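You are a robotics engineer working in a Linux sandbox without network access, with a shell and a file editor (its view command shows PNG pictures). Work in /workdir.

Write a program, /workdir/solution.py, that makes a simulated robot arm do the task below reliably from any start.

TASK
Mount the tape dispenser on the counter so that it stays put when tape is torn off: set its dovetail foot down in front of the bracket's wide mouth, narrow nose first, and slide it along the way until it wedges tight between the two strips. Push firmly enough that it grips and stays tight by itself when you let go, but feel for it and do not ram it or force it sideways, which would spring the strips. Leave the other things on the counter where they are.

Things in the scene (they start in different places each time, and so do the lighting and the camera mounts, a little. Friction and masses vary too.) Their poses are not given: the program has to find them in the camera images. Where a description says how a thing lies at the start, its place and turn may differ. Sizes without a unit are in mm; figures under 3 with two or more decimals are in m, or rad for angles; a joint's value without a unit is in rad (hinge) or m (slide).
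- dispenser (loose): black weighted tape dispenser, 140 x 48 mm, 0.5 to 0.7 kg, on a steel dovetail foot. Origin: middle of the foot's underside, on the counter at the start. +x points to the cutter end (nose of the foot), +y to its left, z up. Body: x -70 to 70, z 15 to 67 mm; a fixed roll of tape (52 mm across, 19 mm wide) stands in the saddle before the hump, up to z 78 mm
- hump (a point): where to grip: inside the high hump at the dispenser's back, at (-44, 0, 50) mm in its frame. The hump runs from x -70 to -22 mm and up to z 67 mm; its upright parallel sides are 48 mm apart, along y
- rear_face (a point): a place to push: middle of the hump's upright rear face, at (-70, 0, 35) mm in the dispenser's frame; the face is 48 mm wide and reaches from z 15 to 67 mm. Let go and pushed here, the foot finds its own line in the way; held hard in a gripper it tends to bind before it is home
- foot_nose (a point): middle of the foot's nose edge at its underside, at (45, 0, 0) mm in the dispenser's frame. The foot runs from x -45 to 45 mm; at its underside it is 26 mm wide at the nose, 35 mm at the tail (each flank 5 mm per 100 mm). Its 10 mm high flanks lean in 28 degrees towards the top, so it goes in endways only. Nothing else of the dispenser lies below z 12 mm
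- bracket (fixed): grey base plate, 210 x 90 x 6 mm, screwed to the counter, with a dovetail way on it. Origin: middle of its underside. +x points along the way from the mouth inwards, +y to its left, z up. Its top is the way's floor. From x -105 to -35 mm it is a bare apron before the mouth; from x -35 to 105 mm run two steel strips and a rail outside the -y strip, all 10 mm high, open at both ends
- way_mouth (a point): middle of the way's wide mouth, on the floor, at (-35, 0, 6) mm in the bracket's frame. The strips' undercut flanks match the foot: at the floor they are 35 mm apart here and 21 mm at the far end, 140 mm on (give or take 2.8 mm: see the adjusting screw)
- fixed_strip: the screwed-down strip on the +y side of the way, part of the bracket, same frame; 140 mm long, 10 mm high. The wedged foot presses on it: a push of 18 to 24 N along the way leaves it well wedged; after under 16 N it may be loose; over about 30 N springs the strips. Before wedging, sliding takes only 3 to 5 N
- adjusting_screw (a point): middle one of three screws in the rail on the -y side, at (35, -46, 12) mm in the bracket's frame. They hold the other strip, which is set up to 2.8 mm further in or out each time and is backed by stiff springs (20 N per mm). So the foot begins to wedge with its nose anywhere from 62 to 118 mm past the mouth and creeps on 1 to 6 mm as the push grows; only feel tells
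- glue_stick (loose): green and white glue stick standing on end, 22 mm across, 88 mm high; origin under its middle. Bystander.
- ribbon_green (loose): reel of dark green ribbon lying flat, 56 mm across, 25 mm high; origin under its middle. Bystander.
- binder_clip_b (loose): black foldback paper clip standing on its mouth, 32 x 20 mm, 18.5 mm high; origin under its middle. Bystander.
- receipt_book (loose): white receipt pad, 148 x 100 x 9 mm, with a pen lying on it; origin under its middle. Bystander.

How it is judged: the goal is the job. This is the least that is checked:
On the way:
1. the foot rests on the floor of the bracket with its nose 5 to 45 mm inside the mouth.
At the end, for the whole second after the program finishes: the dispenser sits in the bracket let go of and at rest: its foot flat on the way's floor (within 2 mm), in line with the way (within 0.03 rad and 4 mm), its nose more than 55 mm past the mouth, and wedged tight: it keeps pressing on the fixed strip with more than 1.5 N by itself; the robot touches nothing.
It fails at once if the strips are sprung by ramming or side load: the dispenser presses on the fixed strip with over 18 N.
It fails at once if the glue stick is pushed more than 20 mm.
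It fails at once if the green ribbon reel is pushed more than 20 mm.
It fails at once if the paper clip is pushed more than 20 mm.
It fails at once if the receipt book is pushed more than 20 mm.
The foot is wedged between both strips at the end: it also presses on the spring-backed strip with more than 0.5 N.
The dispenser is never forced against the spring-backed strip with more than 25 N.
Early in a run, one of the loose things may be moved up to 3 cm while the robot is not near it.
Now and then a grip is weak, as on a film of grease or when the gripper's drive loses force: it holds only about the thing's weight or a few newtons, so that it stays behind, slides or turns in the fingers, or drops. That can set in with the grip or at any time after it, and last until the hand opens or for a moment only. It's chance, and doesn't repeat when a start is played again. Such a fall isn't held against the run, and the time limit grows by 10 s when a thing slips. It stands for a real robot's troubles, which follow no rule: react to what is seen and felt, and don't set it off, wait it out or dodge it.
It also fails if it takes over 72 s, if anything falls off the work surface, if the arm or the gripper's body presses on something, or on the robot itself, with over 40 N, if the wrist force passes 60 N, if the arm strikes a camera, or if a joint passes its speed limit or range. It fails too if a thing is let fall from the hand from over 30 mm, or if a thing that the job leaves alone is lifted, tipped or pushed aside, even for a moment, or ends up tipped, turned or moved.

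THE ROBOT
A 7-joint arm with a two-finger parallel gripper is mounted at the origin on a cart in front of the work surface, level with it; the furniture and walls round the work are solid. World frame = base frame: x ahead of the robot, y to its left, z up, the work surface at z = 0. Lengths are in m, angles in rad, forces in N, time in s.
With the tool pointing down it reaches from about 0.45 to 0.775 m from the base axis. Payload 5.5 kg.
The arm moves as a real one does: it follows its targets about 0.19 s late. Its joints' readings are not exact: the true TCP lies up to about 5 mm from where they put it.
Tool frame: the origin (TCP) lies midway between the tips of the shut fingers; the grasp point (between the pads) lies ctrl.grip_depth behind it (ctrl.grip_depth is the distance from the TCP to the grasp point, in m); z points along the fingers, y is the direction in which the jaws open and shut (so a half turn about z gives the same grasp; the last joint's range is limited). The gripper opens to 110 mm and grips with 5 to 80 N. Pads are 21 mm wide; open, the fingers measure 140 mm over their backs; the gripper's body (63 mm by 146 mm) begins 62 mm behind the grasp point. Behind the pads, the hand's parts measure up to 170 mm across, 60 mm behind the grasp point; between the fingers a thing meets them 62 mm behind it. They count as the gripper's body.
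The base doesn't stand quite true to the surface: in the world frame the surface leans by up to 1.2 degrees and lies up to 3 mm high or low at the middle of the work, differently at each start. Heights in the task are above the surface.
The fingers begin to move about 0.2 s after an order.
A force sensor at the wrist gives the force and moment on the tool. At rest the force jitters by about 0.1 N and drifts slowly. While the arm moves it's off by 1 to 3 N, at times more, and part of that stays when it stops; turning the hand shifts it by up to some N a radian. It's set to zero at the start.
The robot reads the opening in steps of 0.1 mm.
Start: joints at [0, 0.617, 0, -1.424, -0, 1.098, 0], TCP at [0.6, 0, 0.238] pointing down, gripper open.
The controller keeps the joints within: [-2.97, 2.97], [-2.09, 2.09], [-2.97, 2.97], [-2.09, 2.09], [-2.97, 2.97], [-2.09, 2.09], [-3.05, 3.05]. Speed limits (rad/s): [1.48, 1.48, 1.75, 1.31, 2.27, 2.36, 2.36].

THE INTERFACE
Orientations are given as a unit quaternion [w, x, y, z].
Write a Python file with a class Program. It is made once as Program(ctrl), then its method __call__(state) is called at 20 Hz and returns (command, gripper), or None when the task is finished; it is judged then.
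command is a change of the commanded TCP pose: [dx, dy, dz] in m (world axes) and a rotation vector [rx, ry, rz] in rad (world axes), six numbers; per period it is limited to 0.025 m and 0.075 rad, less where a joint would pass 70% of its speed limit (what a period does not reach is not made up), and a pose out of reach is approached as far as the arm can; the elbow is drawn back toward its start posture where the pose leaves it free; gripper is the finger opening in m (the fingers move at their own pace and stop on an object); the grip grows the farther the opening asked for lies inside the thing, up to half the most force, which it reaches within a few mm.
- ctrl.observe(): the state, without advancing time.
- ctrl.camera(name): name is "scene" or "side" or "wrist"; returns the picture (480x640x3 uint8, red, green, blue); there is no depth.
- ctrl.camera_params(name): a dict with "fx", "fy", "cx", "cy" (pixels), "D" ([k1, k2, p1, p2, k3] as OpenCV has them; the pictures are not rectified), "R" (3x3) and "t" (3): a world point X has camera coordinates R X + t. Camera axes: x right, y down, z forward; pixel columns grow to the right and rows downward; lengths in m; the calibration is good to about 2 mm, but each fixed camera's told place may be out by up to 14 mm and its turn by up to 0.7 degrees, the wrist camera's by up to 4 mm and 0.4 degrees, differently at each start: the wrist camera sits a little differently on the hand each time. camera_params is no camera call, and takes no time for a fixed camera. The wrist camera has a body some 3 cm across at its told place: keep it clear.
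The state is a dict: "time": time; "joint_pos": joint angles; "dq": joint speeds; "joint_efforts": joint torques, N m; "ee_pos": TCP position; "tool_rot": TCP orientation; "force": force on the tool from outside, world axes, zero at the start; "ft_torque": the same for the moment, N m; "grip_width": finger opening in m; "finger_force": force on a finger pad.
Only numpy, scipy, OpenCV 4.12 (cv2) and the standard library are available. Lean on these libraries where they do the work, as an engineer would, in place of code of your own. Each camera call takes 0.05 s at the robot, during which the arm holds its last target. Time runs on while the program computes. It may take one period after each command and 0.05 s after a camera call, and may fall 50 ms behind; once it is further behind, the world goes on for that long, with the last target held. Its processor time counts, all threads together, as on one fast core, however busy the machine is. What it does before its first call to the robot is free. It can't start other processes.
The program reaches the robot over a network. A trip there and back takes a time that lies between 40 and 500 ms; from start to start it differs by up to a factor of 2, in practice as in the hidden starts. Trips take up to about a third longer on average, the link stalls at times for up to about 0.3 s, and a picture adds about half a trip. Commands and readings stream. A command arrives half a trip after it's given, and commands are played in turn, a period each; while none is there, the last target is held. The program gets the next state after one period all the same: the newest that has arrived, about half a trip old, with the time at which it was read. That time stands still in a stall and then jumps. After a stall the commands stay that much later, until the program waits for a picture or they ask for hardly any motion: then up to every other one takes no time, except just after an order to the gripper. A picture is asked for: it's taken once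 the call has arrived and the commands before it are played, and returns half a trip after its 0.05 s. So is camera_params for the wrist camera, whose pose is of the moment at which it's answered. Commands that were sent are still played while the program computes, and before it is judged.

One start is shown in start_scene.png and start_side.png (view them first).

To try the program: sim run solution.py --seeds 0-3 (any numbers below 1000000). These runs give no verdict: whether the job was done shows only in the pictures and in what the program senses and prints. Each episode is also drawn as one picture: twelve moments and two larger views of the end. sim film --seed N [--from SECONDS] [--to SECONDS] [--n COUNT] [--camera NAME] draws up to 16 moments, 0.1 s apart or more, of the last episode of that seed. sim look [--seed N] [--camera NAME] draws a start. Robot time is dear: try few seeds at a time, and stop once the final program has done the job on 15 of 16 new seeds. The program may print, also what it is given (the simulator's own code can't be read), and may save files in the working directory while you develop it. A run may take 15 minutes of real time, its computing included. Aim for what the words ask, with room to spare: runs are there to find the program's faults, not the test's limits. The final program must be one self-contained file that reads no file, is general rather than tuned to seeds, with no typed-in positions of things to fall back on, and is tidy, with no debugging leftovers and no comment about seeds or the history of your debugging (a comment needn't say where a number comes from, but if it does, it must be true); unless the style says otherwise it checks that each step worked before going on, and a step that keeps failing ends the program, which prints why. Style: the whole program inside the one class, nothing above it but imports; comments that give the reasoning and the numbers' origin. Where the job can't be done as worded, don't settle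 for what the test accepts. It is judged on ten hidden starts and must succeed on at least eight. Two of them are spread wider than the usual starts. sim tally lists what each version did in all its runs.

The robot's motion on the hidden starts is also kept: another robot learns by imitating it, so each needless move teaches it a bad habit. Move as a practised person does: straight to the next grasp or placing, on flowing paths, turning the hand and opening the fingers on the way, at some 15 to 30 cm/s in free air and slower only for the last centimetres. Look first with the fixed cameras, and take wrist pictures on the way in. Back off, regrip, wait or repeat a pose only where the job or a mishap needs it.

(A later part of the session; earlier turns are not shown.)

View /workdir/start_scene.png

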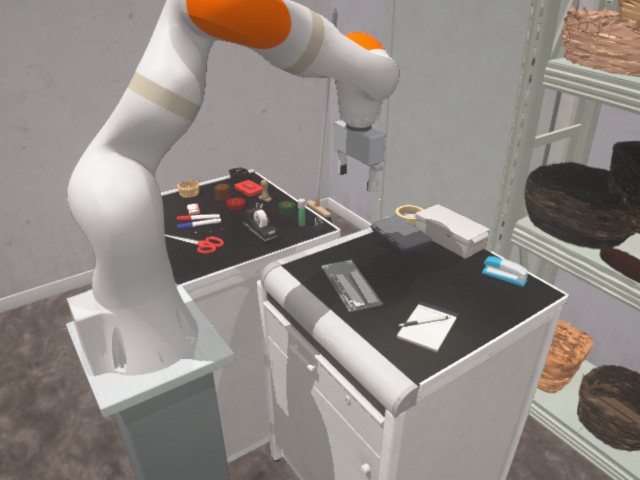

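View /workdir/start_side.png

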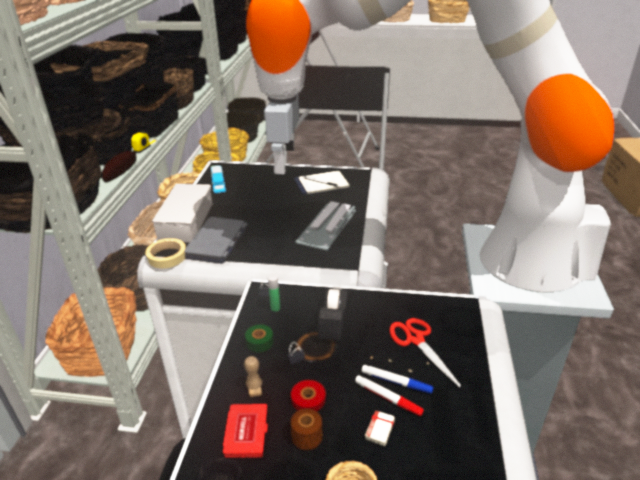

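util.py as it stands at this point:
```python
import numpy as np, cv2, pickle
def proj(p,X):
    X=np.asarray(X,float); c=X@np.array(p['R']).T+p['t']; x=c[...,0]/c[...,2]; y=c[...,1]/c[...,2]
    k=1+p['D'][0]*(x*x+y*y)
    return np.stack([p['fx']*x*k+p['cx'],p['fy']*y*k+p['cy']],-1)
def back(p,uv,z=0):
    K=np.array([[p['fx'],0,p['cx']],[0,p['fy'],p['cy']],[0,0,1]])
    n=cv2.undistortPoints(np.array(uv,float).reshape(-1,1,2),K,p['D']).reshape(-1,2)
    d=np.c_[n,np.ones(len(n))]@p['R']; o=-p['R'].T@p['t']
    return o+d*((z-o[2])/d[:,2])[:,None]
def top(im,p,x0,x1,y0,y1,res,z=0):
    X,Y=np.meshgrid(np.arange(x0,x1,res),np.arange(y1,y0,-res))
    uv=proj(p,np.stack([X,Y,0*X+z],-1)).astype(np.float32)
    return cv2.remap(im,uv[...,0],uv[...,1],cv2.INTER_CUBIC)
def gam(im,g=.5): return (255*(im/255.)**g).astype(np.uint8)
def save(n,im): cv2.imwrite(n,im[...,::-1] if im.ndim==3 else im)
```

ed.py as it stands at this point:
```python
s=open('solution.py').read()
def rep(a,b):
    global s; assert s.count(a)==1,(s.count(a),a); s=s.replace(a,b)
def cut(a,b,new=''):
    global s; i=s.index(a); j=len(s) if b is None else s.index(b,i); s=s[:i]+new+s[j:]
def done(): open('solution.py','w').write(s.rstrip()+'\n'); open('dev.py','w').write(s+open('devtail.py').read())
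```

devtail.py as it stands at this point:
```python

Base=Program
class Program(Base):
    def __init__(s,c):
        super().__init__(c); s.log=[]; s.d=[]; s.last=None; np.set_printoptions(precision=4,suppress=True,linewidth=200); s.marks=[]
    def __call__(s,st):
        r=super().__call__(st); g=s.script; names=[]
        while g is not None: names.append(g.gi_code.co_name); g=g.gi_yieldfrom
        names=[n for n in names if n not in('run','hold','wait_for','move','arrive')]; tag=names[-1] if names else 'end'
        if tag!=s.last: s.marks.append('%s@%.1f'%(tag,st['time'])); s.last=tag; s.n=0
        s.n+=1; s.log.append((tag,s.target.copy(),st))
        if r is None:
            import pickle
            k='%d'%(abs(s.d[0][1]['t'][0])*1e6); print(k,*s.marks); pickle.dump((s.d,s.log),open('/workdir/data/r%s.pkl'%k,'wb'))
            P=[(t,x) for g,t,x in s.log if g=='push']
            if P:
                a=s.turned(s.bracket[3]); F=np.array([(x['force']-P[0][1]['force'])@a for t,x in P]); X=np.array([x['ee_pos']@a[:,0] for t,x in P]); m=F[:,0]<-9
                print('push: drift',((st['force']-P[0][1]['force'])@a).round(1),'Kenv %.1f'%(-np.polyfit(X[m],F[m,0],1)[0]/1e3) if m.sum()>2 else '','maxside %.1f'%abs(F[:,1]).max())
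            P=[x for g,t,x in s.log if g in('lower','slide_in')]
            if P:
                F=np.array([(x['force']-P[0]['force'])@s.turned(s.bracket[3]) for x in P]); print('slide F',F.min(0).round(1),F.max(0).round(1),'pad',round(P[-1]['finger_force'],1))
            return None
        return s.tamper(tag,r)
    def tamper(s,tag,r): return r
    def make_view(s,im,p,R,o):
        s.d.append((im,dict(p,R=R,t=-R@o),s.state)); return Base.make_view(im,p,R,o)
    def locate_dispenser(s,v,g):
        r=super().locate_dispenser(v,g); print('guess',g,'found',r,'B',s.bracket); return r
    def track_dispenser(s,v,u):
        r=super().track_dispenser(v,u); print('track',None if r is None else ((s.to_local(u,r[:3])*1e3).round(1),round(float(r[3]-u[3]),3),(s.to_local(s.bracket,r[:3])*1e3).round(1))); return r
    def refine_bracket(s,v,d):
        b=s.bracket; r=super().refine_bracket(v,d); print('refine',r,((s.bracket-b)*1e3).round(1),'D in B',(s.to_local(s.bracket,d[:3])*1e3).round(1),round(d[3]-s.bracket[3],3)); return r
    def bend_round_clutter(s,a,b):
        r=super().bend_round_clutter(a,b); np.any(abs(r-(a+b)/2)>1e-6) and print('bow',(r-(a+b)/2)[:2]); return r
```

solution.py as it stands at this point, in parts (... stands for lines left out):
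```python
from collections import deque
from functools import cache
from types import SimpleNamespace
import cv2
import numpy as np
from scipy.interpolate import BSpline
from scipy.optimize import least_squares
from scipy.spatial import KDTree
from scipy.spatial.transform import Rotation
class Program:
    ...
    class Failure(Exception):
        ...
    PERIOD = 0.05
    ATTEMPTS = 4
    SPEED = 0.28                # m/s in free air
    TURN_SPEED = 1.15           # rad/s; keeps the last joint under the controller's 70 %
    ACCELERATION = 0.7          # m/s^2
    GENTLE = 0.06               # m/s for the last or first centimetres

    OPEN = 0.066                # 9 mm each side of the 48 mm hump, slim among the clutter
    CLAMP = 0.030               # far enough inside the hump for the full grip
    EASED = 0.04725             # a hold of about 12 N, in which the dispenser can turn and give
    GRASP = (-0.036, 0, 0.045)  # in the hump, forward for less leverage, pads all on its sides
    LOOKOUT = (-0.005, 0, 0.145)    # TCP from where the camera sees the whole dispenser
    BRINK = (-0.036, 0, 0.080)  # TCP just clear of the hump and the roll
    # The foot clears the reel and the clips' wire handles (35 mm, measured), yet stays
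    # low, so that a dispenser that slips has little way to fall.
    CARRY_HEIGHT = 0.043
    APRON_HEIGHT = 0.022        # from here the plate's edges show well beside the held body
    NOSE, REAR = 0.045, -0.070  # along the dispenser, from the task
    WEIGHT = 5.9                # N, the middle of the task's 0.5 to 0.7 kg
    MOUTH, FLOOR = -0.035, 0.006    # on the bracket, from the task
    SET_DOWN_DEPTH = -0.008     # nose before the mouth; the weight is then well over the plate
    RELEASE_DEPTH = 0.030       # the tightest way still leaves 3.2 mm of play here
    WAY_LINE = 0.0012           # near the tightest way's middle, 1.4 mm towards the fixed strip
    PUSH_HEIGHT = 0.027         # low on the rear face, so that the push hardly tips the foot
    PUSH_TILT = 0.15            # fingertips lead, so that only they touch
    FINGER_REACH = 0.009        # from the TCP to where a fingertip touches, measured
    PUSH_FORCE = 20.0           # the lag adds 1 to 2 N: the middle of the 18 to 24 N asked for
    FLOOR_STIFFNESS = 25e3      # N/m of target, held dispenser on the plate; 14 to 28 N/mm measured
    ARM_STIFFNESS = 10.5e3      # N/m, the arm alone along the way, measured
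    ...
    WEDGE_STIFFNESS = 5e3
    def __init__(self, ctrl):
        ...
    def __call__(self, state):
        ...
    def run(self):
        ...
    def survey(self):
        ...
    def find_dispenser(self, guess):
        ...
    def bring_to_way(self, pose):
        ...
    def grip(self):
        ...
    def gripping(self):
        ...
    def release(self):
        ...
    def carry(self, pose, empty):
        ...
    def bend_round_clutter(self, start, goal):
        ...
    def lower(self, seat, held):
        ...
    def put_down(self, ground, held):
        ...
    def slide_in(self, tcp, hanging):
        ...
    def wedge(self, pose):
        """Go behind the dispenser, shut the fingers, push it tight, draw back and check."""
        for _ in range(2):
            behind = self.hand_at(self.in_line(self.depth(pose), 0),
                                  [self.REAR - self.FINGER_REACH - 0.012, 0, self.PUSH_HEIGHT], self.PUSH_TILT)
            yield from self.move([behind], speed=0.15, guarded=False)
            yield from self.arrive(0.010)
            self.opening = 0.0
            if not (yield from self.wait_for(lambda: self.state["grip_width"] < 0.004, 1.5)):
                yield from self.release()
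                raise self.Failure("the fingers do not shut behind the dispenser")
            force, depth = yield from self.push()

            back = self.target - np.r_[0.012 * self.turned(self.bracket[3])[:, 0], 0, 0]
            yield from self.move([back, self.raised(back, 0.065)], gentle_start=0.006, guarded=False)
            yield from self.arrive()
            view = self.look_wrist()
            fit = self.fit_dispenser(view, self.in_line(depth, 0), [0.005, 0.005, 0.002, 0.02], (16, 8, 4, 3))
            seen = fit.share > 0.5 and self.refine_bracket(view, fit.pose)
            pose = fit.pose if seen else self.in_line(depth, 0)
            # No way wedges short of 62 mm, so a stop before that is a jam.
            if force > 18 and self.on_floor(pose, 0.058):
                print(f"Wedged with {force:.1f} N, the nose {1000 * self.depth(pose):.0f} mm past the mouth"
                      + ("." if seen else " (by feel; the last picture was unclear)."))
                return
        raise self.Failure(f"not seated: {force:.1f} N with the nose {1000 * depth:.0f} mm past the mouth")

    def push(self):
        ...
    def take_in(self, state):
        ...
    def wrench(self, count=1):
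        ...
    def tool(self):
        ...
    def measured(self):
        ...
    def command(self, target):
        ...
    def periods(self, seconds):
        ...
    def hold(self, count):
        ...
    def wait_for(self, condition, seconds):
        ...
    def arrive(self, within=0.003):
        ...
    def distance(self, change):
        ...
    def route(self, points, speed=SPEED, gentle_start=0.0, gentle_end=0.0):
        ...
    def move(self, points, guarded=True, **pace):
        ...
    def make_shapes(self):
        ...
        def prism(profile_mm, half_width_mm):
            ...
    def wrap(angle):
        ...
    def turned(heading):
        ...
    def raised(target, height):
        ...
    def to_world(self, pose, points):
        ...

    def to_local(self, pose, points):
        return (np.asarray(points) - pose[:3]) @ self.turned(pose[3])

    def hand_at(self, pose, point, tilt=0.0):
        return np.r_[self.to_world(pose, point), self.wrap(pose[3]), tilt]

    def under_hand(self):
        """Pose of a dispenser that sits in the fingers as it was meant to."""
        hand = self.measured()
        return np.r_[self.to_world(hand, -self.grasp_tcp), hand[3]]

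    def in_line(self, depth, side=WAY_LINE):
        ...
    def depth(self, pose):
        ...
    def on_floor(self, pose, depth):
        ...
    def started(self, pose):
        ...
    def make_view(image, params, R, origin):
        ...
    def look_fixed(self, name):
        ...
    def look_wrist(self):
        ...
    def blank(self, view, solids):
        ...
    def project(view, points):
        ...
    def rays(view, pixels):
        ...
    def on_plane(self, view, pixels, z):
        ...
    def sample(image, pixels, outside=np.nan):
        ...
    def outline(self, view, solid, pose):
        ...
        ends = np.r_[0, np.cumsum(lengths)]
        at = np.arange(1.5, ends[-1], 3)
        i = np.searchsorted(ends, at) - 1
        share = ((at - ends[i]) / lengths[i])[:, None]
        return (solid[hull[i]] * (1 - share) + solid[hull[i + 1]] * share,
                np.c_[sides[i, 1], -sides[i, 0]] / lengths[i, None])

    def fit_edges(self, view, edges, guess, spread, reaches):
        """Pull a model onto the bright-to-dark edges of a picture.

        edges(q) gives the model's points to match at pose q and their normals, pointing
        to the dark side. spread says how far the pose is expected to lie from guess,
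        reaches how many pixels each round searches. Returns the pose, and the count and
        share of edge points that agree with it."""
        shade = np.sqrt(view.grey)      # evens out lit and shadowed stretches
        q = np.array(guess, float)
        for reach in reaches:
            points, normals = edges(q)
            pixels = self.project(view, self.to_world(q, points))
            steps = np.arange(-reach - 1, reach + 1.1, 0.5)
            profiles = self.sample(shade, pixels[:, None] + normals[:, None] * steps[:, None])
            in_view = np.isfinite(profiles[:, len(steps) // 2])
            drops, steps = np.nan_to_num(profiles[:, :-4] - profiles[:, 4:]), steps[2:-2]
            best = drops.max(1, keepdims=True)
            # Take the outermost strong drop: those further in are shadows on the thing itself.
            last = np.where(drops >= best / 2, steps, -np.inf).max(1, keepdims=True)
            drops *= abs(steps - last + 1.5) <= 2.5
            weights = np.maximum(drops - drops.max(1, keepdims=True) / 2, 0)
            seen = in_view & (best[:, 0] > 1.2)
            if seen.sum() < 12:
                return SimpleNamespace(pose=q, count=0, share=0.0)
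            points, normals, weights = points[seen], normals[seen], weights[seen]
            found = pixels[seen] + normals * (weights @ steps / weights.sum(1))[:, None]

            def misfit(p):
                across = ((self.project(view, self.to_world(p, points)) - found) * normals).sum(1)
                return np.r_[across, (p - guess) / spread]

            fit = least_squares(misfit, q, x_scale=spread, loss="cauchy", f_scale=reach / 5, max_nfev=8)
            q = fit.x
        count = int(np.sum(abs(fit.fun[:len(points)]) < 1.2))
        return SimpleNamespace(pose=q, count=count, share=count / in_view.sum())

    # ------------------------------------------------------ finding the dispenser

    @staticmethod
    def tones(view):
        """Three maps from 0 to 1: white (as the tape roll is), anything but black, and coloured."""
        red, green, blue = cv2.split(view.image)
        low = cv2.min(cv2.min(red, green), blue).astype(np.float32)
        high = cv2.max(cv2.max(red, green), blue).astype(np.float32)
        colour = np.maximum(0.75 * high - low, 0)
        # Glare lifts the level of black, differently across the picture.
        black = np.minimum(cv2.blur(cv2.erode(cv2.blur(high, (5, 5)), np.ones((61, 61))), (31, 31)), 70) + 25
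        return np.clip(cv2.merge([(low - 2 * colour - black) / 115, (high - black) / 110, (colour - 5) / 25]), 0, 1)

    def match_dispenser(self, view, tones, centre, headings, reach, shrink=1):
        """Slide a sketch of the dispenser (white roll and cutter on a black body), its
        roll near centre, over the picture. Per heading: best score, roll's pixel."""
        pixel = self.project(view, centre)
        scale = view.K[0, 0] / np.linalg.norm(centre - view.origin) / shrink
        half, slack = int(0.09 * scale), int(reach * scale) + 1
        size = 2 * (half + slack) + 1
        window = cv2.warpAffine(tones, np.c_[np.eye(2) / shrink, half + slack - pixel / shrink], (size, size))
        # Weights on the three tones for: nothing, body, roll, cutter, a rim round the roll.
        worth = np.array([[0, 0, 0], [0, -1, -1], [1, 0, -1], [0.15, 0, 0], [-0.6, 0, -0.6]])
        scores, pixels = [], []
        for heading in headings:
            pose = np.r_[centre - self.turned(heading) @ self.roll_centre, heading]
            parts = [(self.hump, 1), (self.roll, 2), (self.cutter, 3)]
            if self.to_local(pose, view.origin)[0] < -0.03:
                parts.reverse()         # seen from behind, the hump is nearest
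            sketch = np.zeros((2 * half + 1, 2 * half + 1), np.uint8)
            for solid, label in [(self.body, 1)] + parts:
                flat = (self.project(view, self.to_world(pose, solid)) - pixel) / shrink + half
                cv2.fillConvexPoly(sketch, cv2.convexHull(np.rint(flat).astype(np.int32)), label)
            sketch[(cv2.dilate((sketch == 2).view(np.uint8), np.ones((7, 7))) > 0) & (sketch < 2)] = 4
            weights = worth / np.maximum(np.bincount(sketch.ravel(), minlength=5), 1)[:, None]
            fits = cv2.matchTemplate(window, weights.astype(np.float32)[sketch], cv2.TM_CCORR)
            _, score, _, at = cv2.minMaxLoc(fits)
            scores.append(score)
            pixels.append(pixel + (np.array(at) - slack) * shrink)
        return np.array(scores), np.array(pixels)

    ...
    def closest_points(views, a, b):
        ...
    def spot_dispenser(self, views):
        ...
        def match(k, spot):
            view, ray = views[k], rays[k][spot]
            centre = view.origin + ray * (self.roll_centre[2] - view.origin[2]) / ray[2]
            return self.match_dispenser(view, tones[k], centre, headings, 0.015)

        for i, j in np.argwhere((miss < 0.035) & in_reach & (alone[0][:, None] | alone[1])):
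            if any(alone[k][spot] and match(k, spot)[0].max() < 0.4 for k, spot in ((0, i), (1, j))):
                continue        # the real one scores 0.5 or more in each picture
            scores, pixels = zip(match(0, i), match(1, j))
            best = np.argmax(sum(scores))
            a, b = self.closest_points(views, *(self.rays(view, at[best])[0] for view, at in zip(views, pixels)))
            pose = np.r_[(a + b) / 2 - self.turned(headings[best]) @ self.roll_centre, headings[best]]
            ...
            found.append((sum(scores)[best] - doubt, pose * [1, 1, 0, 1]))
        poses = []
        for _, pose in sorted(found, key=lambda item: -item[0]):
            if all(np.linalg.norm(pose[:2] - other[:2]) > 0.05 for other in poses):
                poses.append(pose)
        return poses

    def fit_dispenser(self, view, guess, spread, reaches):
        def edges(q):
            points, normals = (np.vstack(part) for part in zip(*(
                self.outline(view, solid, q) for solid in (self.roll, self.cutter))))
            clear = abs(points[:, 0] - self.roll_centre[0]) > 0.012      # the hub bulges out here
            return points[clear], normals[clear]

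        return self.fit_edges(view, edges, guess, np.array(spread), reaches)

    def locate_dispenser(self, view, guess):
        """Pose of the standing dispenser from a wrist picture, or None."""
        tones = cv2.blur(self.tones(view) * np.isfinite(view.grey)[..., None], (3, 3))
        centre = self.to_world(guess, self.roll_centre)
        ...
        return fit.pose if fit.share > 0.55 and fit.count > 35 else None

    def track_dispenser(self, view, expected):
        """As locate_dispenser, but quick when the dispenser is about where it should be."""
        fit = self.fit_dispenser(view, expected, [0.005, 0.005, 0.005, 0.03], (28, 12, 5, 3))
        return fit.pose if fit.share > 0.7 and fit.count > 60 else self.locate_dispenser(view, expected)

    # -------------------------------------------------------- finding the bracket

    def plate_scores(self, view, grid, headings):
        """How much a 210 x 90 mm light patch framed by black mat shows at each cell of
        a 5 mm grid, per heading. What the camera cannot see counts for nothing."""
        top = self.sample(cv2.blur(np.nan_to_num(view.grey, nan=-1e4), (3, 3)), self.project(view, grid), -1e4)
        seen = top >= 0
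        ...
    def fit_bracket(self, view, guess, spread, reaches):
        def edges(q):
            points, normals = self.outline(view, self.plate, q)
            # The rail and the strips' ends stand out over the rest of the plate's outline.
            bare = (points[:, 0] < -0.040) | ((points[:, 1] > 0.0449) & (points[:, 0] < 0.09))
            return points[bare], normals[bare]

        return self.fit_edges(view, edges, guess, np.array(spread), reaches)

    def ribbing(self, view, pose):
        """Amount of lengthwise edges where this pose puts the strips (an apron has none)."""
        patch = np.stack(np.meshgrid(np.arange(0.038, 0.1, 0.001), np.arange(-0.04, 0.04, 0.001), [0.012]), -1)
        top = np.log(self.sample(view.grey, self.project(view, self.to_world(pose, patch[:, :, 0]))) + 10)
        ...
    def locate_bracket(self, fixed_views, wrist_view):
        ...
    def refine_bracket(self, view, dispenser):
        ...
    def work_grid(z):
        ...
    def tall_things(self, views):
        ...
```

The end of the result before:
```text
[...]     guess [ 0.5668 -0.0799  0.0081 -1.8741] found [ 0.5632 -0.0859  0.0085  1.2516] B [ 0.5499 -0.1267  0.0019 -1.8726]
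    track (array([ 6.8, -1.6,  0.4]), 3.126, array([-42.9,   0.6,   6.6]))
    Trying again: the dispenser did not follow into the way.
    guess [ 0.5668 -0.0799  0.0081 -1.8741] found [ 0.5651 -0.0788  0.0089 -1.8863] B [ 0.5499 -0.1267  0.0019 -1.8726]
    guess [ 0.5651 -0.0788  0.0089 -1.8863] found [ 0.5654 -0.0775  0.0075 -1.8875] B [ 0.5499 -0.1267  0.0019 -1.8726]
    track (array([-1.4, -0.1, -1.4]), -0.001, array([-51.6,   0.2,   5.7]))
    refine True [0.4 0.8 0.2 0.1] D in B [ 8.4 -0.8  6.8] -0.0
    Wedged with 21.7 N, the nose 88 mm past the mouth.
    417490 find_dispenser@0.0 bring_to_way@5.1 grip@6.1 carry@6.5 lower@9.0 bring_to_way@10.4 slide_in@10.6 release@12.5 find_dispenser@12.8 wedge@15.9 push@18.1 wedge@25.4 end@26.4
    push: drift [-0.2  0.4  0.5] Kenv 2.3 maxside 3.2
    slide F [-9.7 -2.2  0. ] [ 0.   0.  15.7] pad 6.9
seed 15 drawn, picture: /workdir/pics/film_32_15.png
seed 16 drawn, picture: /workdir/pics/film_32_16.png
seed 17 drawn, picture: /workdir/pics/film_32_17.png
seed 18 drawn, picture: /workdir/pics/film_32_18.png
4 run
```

```bash
cd /workdir; python3 - <<'E'
from util import *
d,l=pickle.load(open('data/r412624.pkl','rb')); e,_=pickle.load(open('data/r424651.pkl','rb'))
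save('m.png',np.vstack([np.hstack([d[3][0],cv2.resize(d[3][0][60:300,160:480],None,fx=2,fy=2)]),np.hstack([e[5][0],e[6][0]])]))
E
```

View /workdir/m.png

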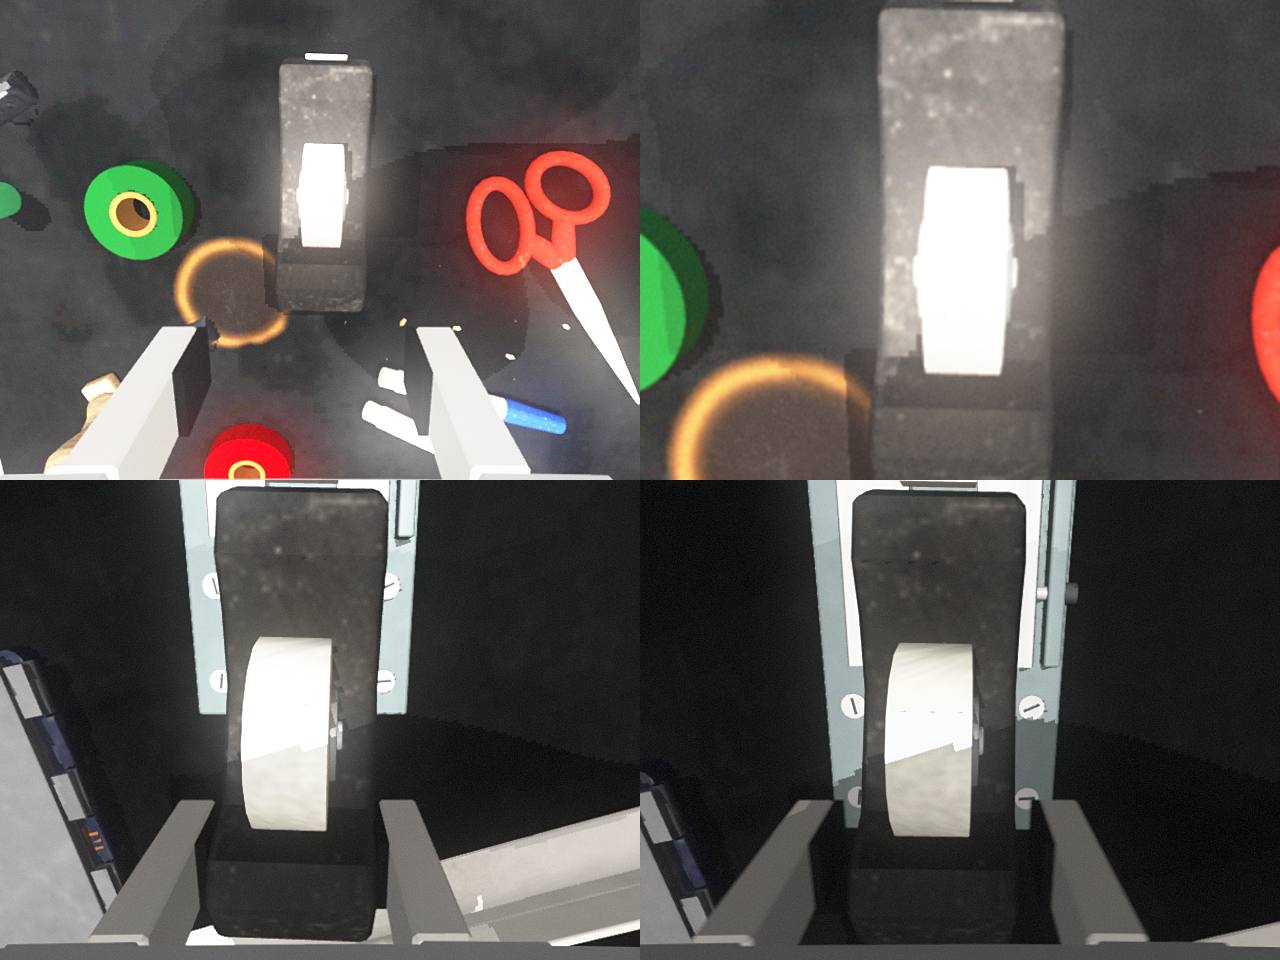

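```bash
cd /workdir; python3 - <<'E'
from ed import *
cut("    def fit_dispenser","    # -------------------------------------------------------- finding the br",'''    def fit_roll(self, view, guess, spread, reaches):
        """The dispenser's pose from the outline of its roll, or None if that does not fit."""
        def edges(q):
            points, normals = self.outline(view, self.roll, q)
            clear = abs(points[:, 0] - self.roll_centre[0]) > 0.012      # the hub bulges out here
            return points[clear], normals[clear]

        fit = self.fit_edges(view, edges, guess, spread, reaches)
        return fit.pose if fit.share > 0.8 and fit.count > 30 else None

    def cutter_shows(self, view, pose):
        fit = self.fit_edges(view, lambda q: self.outline(view, self.cutter, q), pose,
                             [0.002, 0.002, 0.001, 0.005], (5, 3))
        return fit.share > 0.85 and fit.count > 20

    def locate_dispenser(self, view, guess, reach=0.10):
        """Pose of the dispenser from a wrist picture, or None."""
        # Over the black mat the camera may open up until the body comes out light grey:
        # the second pass then takes only what is brighter than that for white.
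        for least_black in (0, 160):
            tones = cv2.blur(self.tones(view, least_black) * np.isfinite(view.grey)[..., None], (3, 3))
            centre, heading = self.to_world(guess, self.roll_centre), guess[3]
            for turns, within in ((np.arange(-180, 180, 20), reach), (np.arange(-15, 16, 5), 0.012)):
                headings = heading + np.radians(turns)
                scores, pixels = self.match_dispenser(view, tones, centre, headings, within, shrink=4)
                centre = self.on_plane(view, pixels[scores.argmax()], centre[2])[0]
                heading = headings[scores.argmax()]
            # The roll looks the same from either end. Keep the end that was expected
            # unless the cutter plainly shows at the other.
            heading = guess[3] + self.wrap(2 * (heading - guess[3])) / 2
            pose = self.fit_roll(view, self.from_roll(centre, heading), [0.02, 0.02, 0.01, 0.3], (12, 8, 5, 3))
            if pose is not None:
                reverse = self.from_roll(self.to_world(pose, self.roll_centre), pose[3] + np.pi)
                return reverse if self.cutter_shows(view, reverse) and not self.cutter_shows(view, pose) else pose
        return None

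    def track_dispenser(self, view, expected):
        """As locate_dispenser, but quick when the dispenser is about where it should be."""
        pose = self.fit_roll(view, expected, [0.005, 0.005, 0.005, 0.03], (18, 10, 5, 3))
        return self.locate_dispenser(view, expected, 0.04) if pose is None else pose

''')
rep("def tones(view):","def tones(view, least_black=0):")
rep("        black = np.minimum(cv2.blur(cv2.erode(cv2.blur(high, (5, 5)), np.ones((61, 61))), (31, 31)), 70) + 25\n","        darkest = cv2.blur(cv2.erode(cv2.blur(high, (5, 5)), np.ones((61, 61))), (31, 31))\n        black = np.maximum(np.minimum(darkest, 70) + 25, least_black)\n")
rep("pose = np.r_[centre - self.turned(heading) @ self.roll_centre, heading]","pose = self.from_roll(centre, heading)")
rep("pose = np.r_[(a + b) / 2 - self.turned(headings[best]) @ self.roll_centre, headings[best]]","pose = self.from_roll((a + b) / 2, headings[best])")
rep("    def under_hand(self):","    def from_roll(self, centre, heading):\n        return np.r_[centre - self.turned(heading) @ self.roll_centre, heading]\n\n    def under_hand(self):")
rep("np.array(spread), reaches","spread, reaches")
cut("            fit = self.fit_dispenser(view, self.in_line","            # No way wedges","""            felt = self.in_line(depth, 0)
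            pose = self.track_dispenser(view, felt)
            seen = pose is not None and self.refine_bracket(view, pose)
            pose = pose if seen else felt
""")
rep("EASED = 0.04725             # a hold of about 12 N,","EASED = 0.04725             # a hold of about 7 N,")
t=open('devtail.py').read().replace("(s,v,g):\n        r=super().locate_dispenser(v,g)","(s,v,g,*a):\n        r=super().locate_dispenser(v,g,*a)"); open('devtail.py','w').write(t)
done()
E
cat > reg.py <<'E'
from util import *; import glob,time,types
from solution import Program as P
from scipy.spatial.transform import Rotation as Ro
np.set_printoptions(precision=1,suppress=True,linewidth=200)
def expose(im,g):
    if g==1: return im
    x=(im/255.)**2.2*g; x=x+.25*cv2.GaussianBlur(np.maximum(x-1,0),(0,0),25); return (255*np.clip(x,0,1)**(1/2.2)).astype(np.uint8)
for f in sorted(glob.glob('data/r*.pkl')):
    d,l=pickle.load(open(f,'rb')); print(f)
    for im,p,st in d[3:]:
        if p['fx']>500: continue
        out=[]
        for g in (1,.4,2.5):
            I=expose(im,g); s=P(types.SimpleNamespace(grip_depth=.0125,camera=lambda n:I,observe=lambda:st)); s.take_in(st); T=s.tool()
            s.hand_eye=p,p['R']@T,(-p['R'].T@p['t']-st['ee_pos'])@T; v=s.look_wrist(); h=s.measured(); t=time.process_time()
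            k,o=('end',(-.091,0,.092)) if h[4]>.1 else ('look',(-.005,0,h[2])) if h[2]>.12 else ('brink',s.BRINK) if h[2]>.07 else ('hand',s.grasp_tcp)
            G=np.r_[s.to_world(h,-np.array(o)),h[3]]; r=(s.locate_dispenser if k=='look' else s.track_dispenser)(v,G)
            out+=['NONE' if r is None else str(np.r_[s.to_local(G,r[:3])*1e3,np.degrees(r[3]-G[3])]).ljust(26),'%.2f'%(time.process_time()-t)]
        print('  ',k.ljust(5),*out)
E
python3 reg.py
```

```text
data/r403685.pkl
   look  [14.5  9.8 -3.3 -5.5]      0.12 [14.5  9.8 -3.3 -5.5]      0.11 [14.6  9.8 -2.9 -5.4]      0.11
   brink [-19.2  -6.   -1.4   0.3]  0.12 [-19.2  -6.   -1.4   0.3]  0.11 [-19.1  -6.   -1.    0.3]  0.12
   hand  [ 0.8  2.4 -0.3 -1.8]      0.01 [ 0.8  2.4 -0.3 -1.8]      0.01 [ 0.8  2.4 -0.2 -1.8]      0.01
   hand  [-0.4  3.2  0.7 -0.8]      0.01 [-0.4  3.2  0.7 -0.8]      0.01 [-0.3  3.1  0.8 -0.9]      0.01
   end   [-2.4  2.5  2.9  0.1]      0.01 [-2.4  2.5  2.9  0.1]      0.01 [-2.4  2.5  3.1  0. ]      0.01
data/r410276.pkl
   look  [ 0.6 66.7 -3.9  3.2]      0.10 [ 0.6 66.7 -3.9  3.2]      0.11 [ 0.8 66.4 -3.2  3.2]      0.11
   hand  [ 4.5 -0.5 -1.3 -0.2]      0.01 [ 4.5 -0.5 -1.3 -0.2]      0.01 [ 4.6 -0.5 -1.3 -0.2]      0.01
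   hand  [ 4.1 -2.  -1.3 -0. ]      0.01 [ 4.1 -2.  -1.3 -0. ]      0.01 [ 4.1 -2.  -1.3 -0. ]      0.01
   end   [-1.6 -0.1  0.9 -0. ]      0.01 [-1.6 -0.1  0.9 -0. ]      0.01 [-1.6 -0.1  1.2 -0.1]      0.01
data/r411414.pkl
   look  [21.2 -0.3  5.5 -1.1]      0.10 [21.2 -0.3  5.5 -1.1]      0.10 [21.2 -0.4  5.  -1.1]      0.11
   hand  [ 0.7 -0.9 -0.5  0.1]      0.01 [ 0.7 -0.9 -0.5  0.1]      0.01 [ 0.7 -0.9 -0.5  0.1]      0.01
   hand  [ 0.2 -0.2 -0.5 -0. ]      0.01 [ 0.2 -0.2 -0.5 -0. ]      0.01 [ 0.2 -0.2 -0.4 -0. ]      0.01
   end   [-3.   1.5  1.7  0.2]      0.01 [-3.   1.5  1.7  0.2]      0.01 [-3.   1.5  1.9  0.1]      0.01
data/r411445.pkl
   look  [-4.2 11.3 -0.4  6.9]      0.10 [-4.2 11.3 -0.4  6.9]      0.10 [-4.2 11.4 -0.3  6.8]      0.11
   look  [10.9 -1.6  0.1 -1. ]      0.10 [10.9 -1.6  0.1 -1. ]      0.11 [10.9 -1.7  0.3 -1. ]      0.11
   hand  [ 5.3 -0.9 -6.5 -0.9]      0.16 [ 5.3 -0.9 -6.5 -0.9]      0.16 [ 5.3 -0.9 -6.5 -0.9]      0.16
   hand  [ 1.  -0.9 -9.3 -1.1]      0.01 [ 1.  -0.9 -9.3 -1.1]      0.01 [ 1.  -0.9 -9.4 -1.1]      0.01
   end   [-4.1  1.1  0.7  0.1]      0.01 [-4.1  1.1  0.7  0.1]      0.01 [-4.1  1.1  0.7  0.2]      0.01
data/r412099.pkl
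   look  [  5.5 -14.1  -0.3  10.4]  0.21 [  5.5 -14.1  -0.3  10.4]  0.11 [  5.9 -14.1   0.8  10.5]  0.21
   hand  [ 3.1 -3.2 -9.2 -1.1]      0.01 [ 3.1 -3.2 -9.1 -1.1]      0.01 [ 3.1 -3.2 -9.2 -1.1]      0.01
   hand  [-15.1  -3.7   1.4   0.5]  0.16 [-15.1  -3.7   1.4   0.5]  0.16 [-15.2  -3.4   0.2   0.1]  0.01
   look  [-5.3 -3.6  5.7  0. ]      0.10 [-5.3 -3.6  5.7  0. ]      0.11 [-5.4 -3.5  5.3  0.1]      0.11
   end   [ 0.4 -0.4  0.6 -0. ]      0.01 [ 0.4 -0.4  0.6 -0. ]      0.01 [ 0.4 -0.4  3.  -0.1]      0.01
data/r412624.pkl
   look  [25.4 -4.   2.7 -1.6]      0.22 [25.4 -4.   2.8 -1.6]      0.11 NONE 0.21
   look  [16.   1.   2.6 -1.2]      0.22 [16.   1.   2.6 -1.2]      0.11 NONE 0.21
   look  NONE 0.21 NONE 0.18 NONE 0.21
data/r413416.pkl
   look  [10.8  0.1  3.3 -8.7]      0.10 [10.8  0.1  3.3 -8.7]      0.10 [10.8  0.2  3.2 -8.7]      0.10
   brink [1.8 0.8 1.  0.6]          0.01 [1.8 0.8 1.  0.6]          0.01 [1.8 0.8 1.  0.5]          0.01
   hand  [ 0.5  0.9  1.1 -0.3]      0.01 [ 0.5  0.9  1.1 -0.3]      0.01 [ 0.6  0.8  1.3 -0.4]      0.01
   hand  [-0.1 -0.2 -0.1 -0.8]      0.01 [-0.1 -0.2 -0.1 -0.8]      0.01 [-0.1 -0.2  0.1 -0.8]      0.01
   look  [ 2.9 -0.2  6.8 -0.8]      0.10 [ 2.9 -0.2  6.8 -0.8]      0.20 [ 2.8 -0.2  6.5 -0.8]      0.09
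   brink [-1.6 -0.1 -0.7  0.2]      0.01 [-1.6 -0.1 -0.7  0.2]      0.01 [-1.5 -0.1 -0.6  0.1]      0.01
   end   [0.  0.5 0.8 0.2]          0.01 [0.  0.5 0.8 0.2]          0.01 [0.1 0.5 1.1 0.2]          0.01
data/r415535.pkl
   look  [18.2 -1.3 -1.4  6.9]      0.11 [18.2 -1.3 -1.4  6.9]      0.11 [18.5 -1.4 -0.   7.1]      0.22
   hand  [ 4.8  0.3 -2.3 -0.3]      0.01 [ 4.8  0.3 -2.3 -0.3]      0.01 [ 4.8  0.2 -2.2 -0.3]      0.01
   hand  [ 4.2 -0.1 -2.2 -0.3]      0.01 [ 4.2 -0.1 -2.2 -0.3]      0.01 [ 4.3 -0.1 -1.9 -0.3]      0.01
   end   [-0.7  1.3  2.7  0. ]      0.01 [-0.7  1.3  2.7  0. ]      0.01 [-0.7  1.2  3.1 -0. ]      0.01
data/r416477.pkl
   look  [17.1 -2.6 -0.5 -2.5]      0.10 [17.1 -2.6 -0.5 -2.5]      0.10 [17.4 -2.7  0.2 -2.6]      0.20
   hand  [ 0.7 -0.9  0.2  0.1]      0.01 [ 0.7 -0.9  0.2  0.1]      0.01 [ 0.8 -1.   0.5  0.1]      0.01
   hand  [ 0.2 -0.4 -0.7 -0.1]      0.01 [ 0.2 -0.4 -0.7 -0.1]      0.01 [ 0.3 -0.4 -0.5 -0.1]      0.01
   end   [ 1.7  0.4  0.2 -0.1]      0.01 [ 1.7  0.4  0.1 -0.1]      0.01 [ 1.7  0.3  1.5 -0.1]      0.01
data/r417490.pkl
   look  [-24.1  15.4   2.8  -4. ]  0.10 [-24.1  15.4   2.8  -4. ]  0.10 [-24.   15.4   3.1  -3.9]  0.10
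   brink [ 1.3 -0.8  2.3 -0.1]      0.01 [ 1.3 -0.8  2.3 -0.1]      0.01 [ 1.4 -0.9  2.9 -0.1]      0.01
   hand  [ 0.4 -1.2 -0.4  0. ]      0.01 [ 0.4 -1.2 -0.4  0. ]      0.01 [ 0.4 -1.1 -0.4  0. ]      0.01
   hand  [-1.2 -1.5  0.4 -0.9]      0.01 [-1.2 -1.5  0.4 -0.9]      0.01 [-1.  -1.5  0.7 -0.9]      0.01
   look  [ 0.5 -2.  10.1 -0.8]      0.10 [ 0.5 -2.  10.1 -0.8]      0.09 [ 0.5 -2.  10.  -0.8]      0.09
   brink [-0.8 -0.2 -0.1 -0.2]      0.01 [-0.8 -0.2 -0.1 -0.2]      0.01 [-0.8 -0.2  0.1 -0.1]      0.01
   end   [-4.8  0.9  1.1 -0. ]      0.01 [-4.9  0.9  1.1 -0. ]      0.01 [-4.8  0.9  1.3 -0. ]      0.01
data/r424651.pkl
   look  [ 8.3 -0.6  1.2  5.1]      0.10 [ 8.3 -0.6  1.2  5.1]      0.11 [ 8.9 -0.7  2.9  5.2]      0.21
   brink [ 2.1 -0.6  1.1  0. ]      0.01 [ 2.1 -0.6  1.1  0. ]      0.01 [ 2.2 -0.6  1.4  0. ]      0.01
   hand  [ 0.3  3.7 -0.8 -1.5]      0.01 [ 0.3  3.7 -0.8 -1.5]      0.01 [ 0.4  3.5 -0.6 -1.7]      0.01
   hand  [-1.2  2.9 -0.  -1. ]      0.01 [-1.2  2.9 -0.  -1. ]      0.01 [-1.1  2.9  0.  -1. ]      0.01
   look  [-1.1  3.3  2.1 -0.9]      0.10 [-1.1  3.3  2.1 -0.9]      0.10 [-1.2  3.2  2.  -1. ]      0.10
   brink [ 0.3 -0.3  0.3 -0. ]      0.01 [ 0.3 -0.3  0.3 -0. ]      0.01 [ 0.4 -0.3  0.5 -0.1]      0.01
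   end   [-2.1  0.   0.2  0.2]      0.01 [-2.1  0.   0.2  0.2]      0.01 [-2.1 -0.   0.7  0.2]      0.01
data/r427538.pkl
   look  [31.4 24.7  0.2  5.8]      0.11 [31.4 24.7  0.2  5.8]      0.11 [31.5 24.7  0.6  5.8]      0.11
   hand  NONE 0.32 NONE 0.32 NONE 0.32
   hand  [ 3.4  2.3 -4.5 -0.8]      0.01 [ 3.4  2.3 -4.5 -0.8]      0.01 [ 3.4  2.3 -4.4 -1. ]      0.01
   end   [-2.8 -0.5  1.3  0.1]      0.01 [-2.8 -0.5  1.3  0.1]      0.01 [-2.9 -0.5  1.7  0.1]      0.01
```

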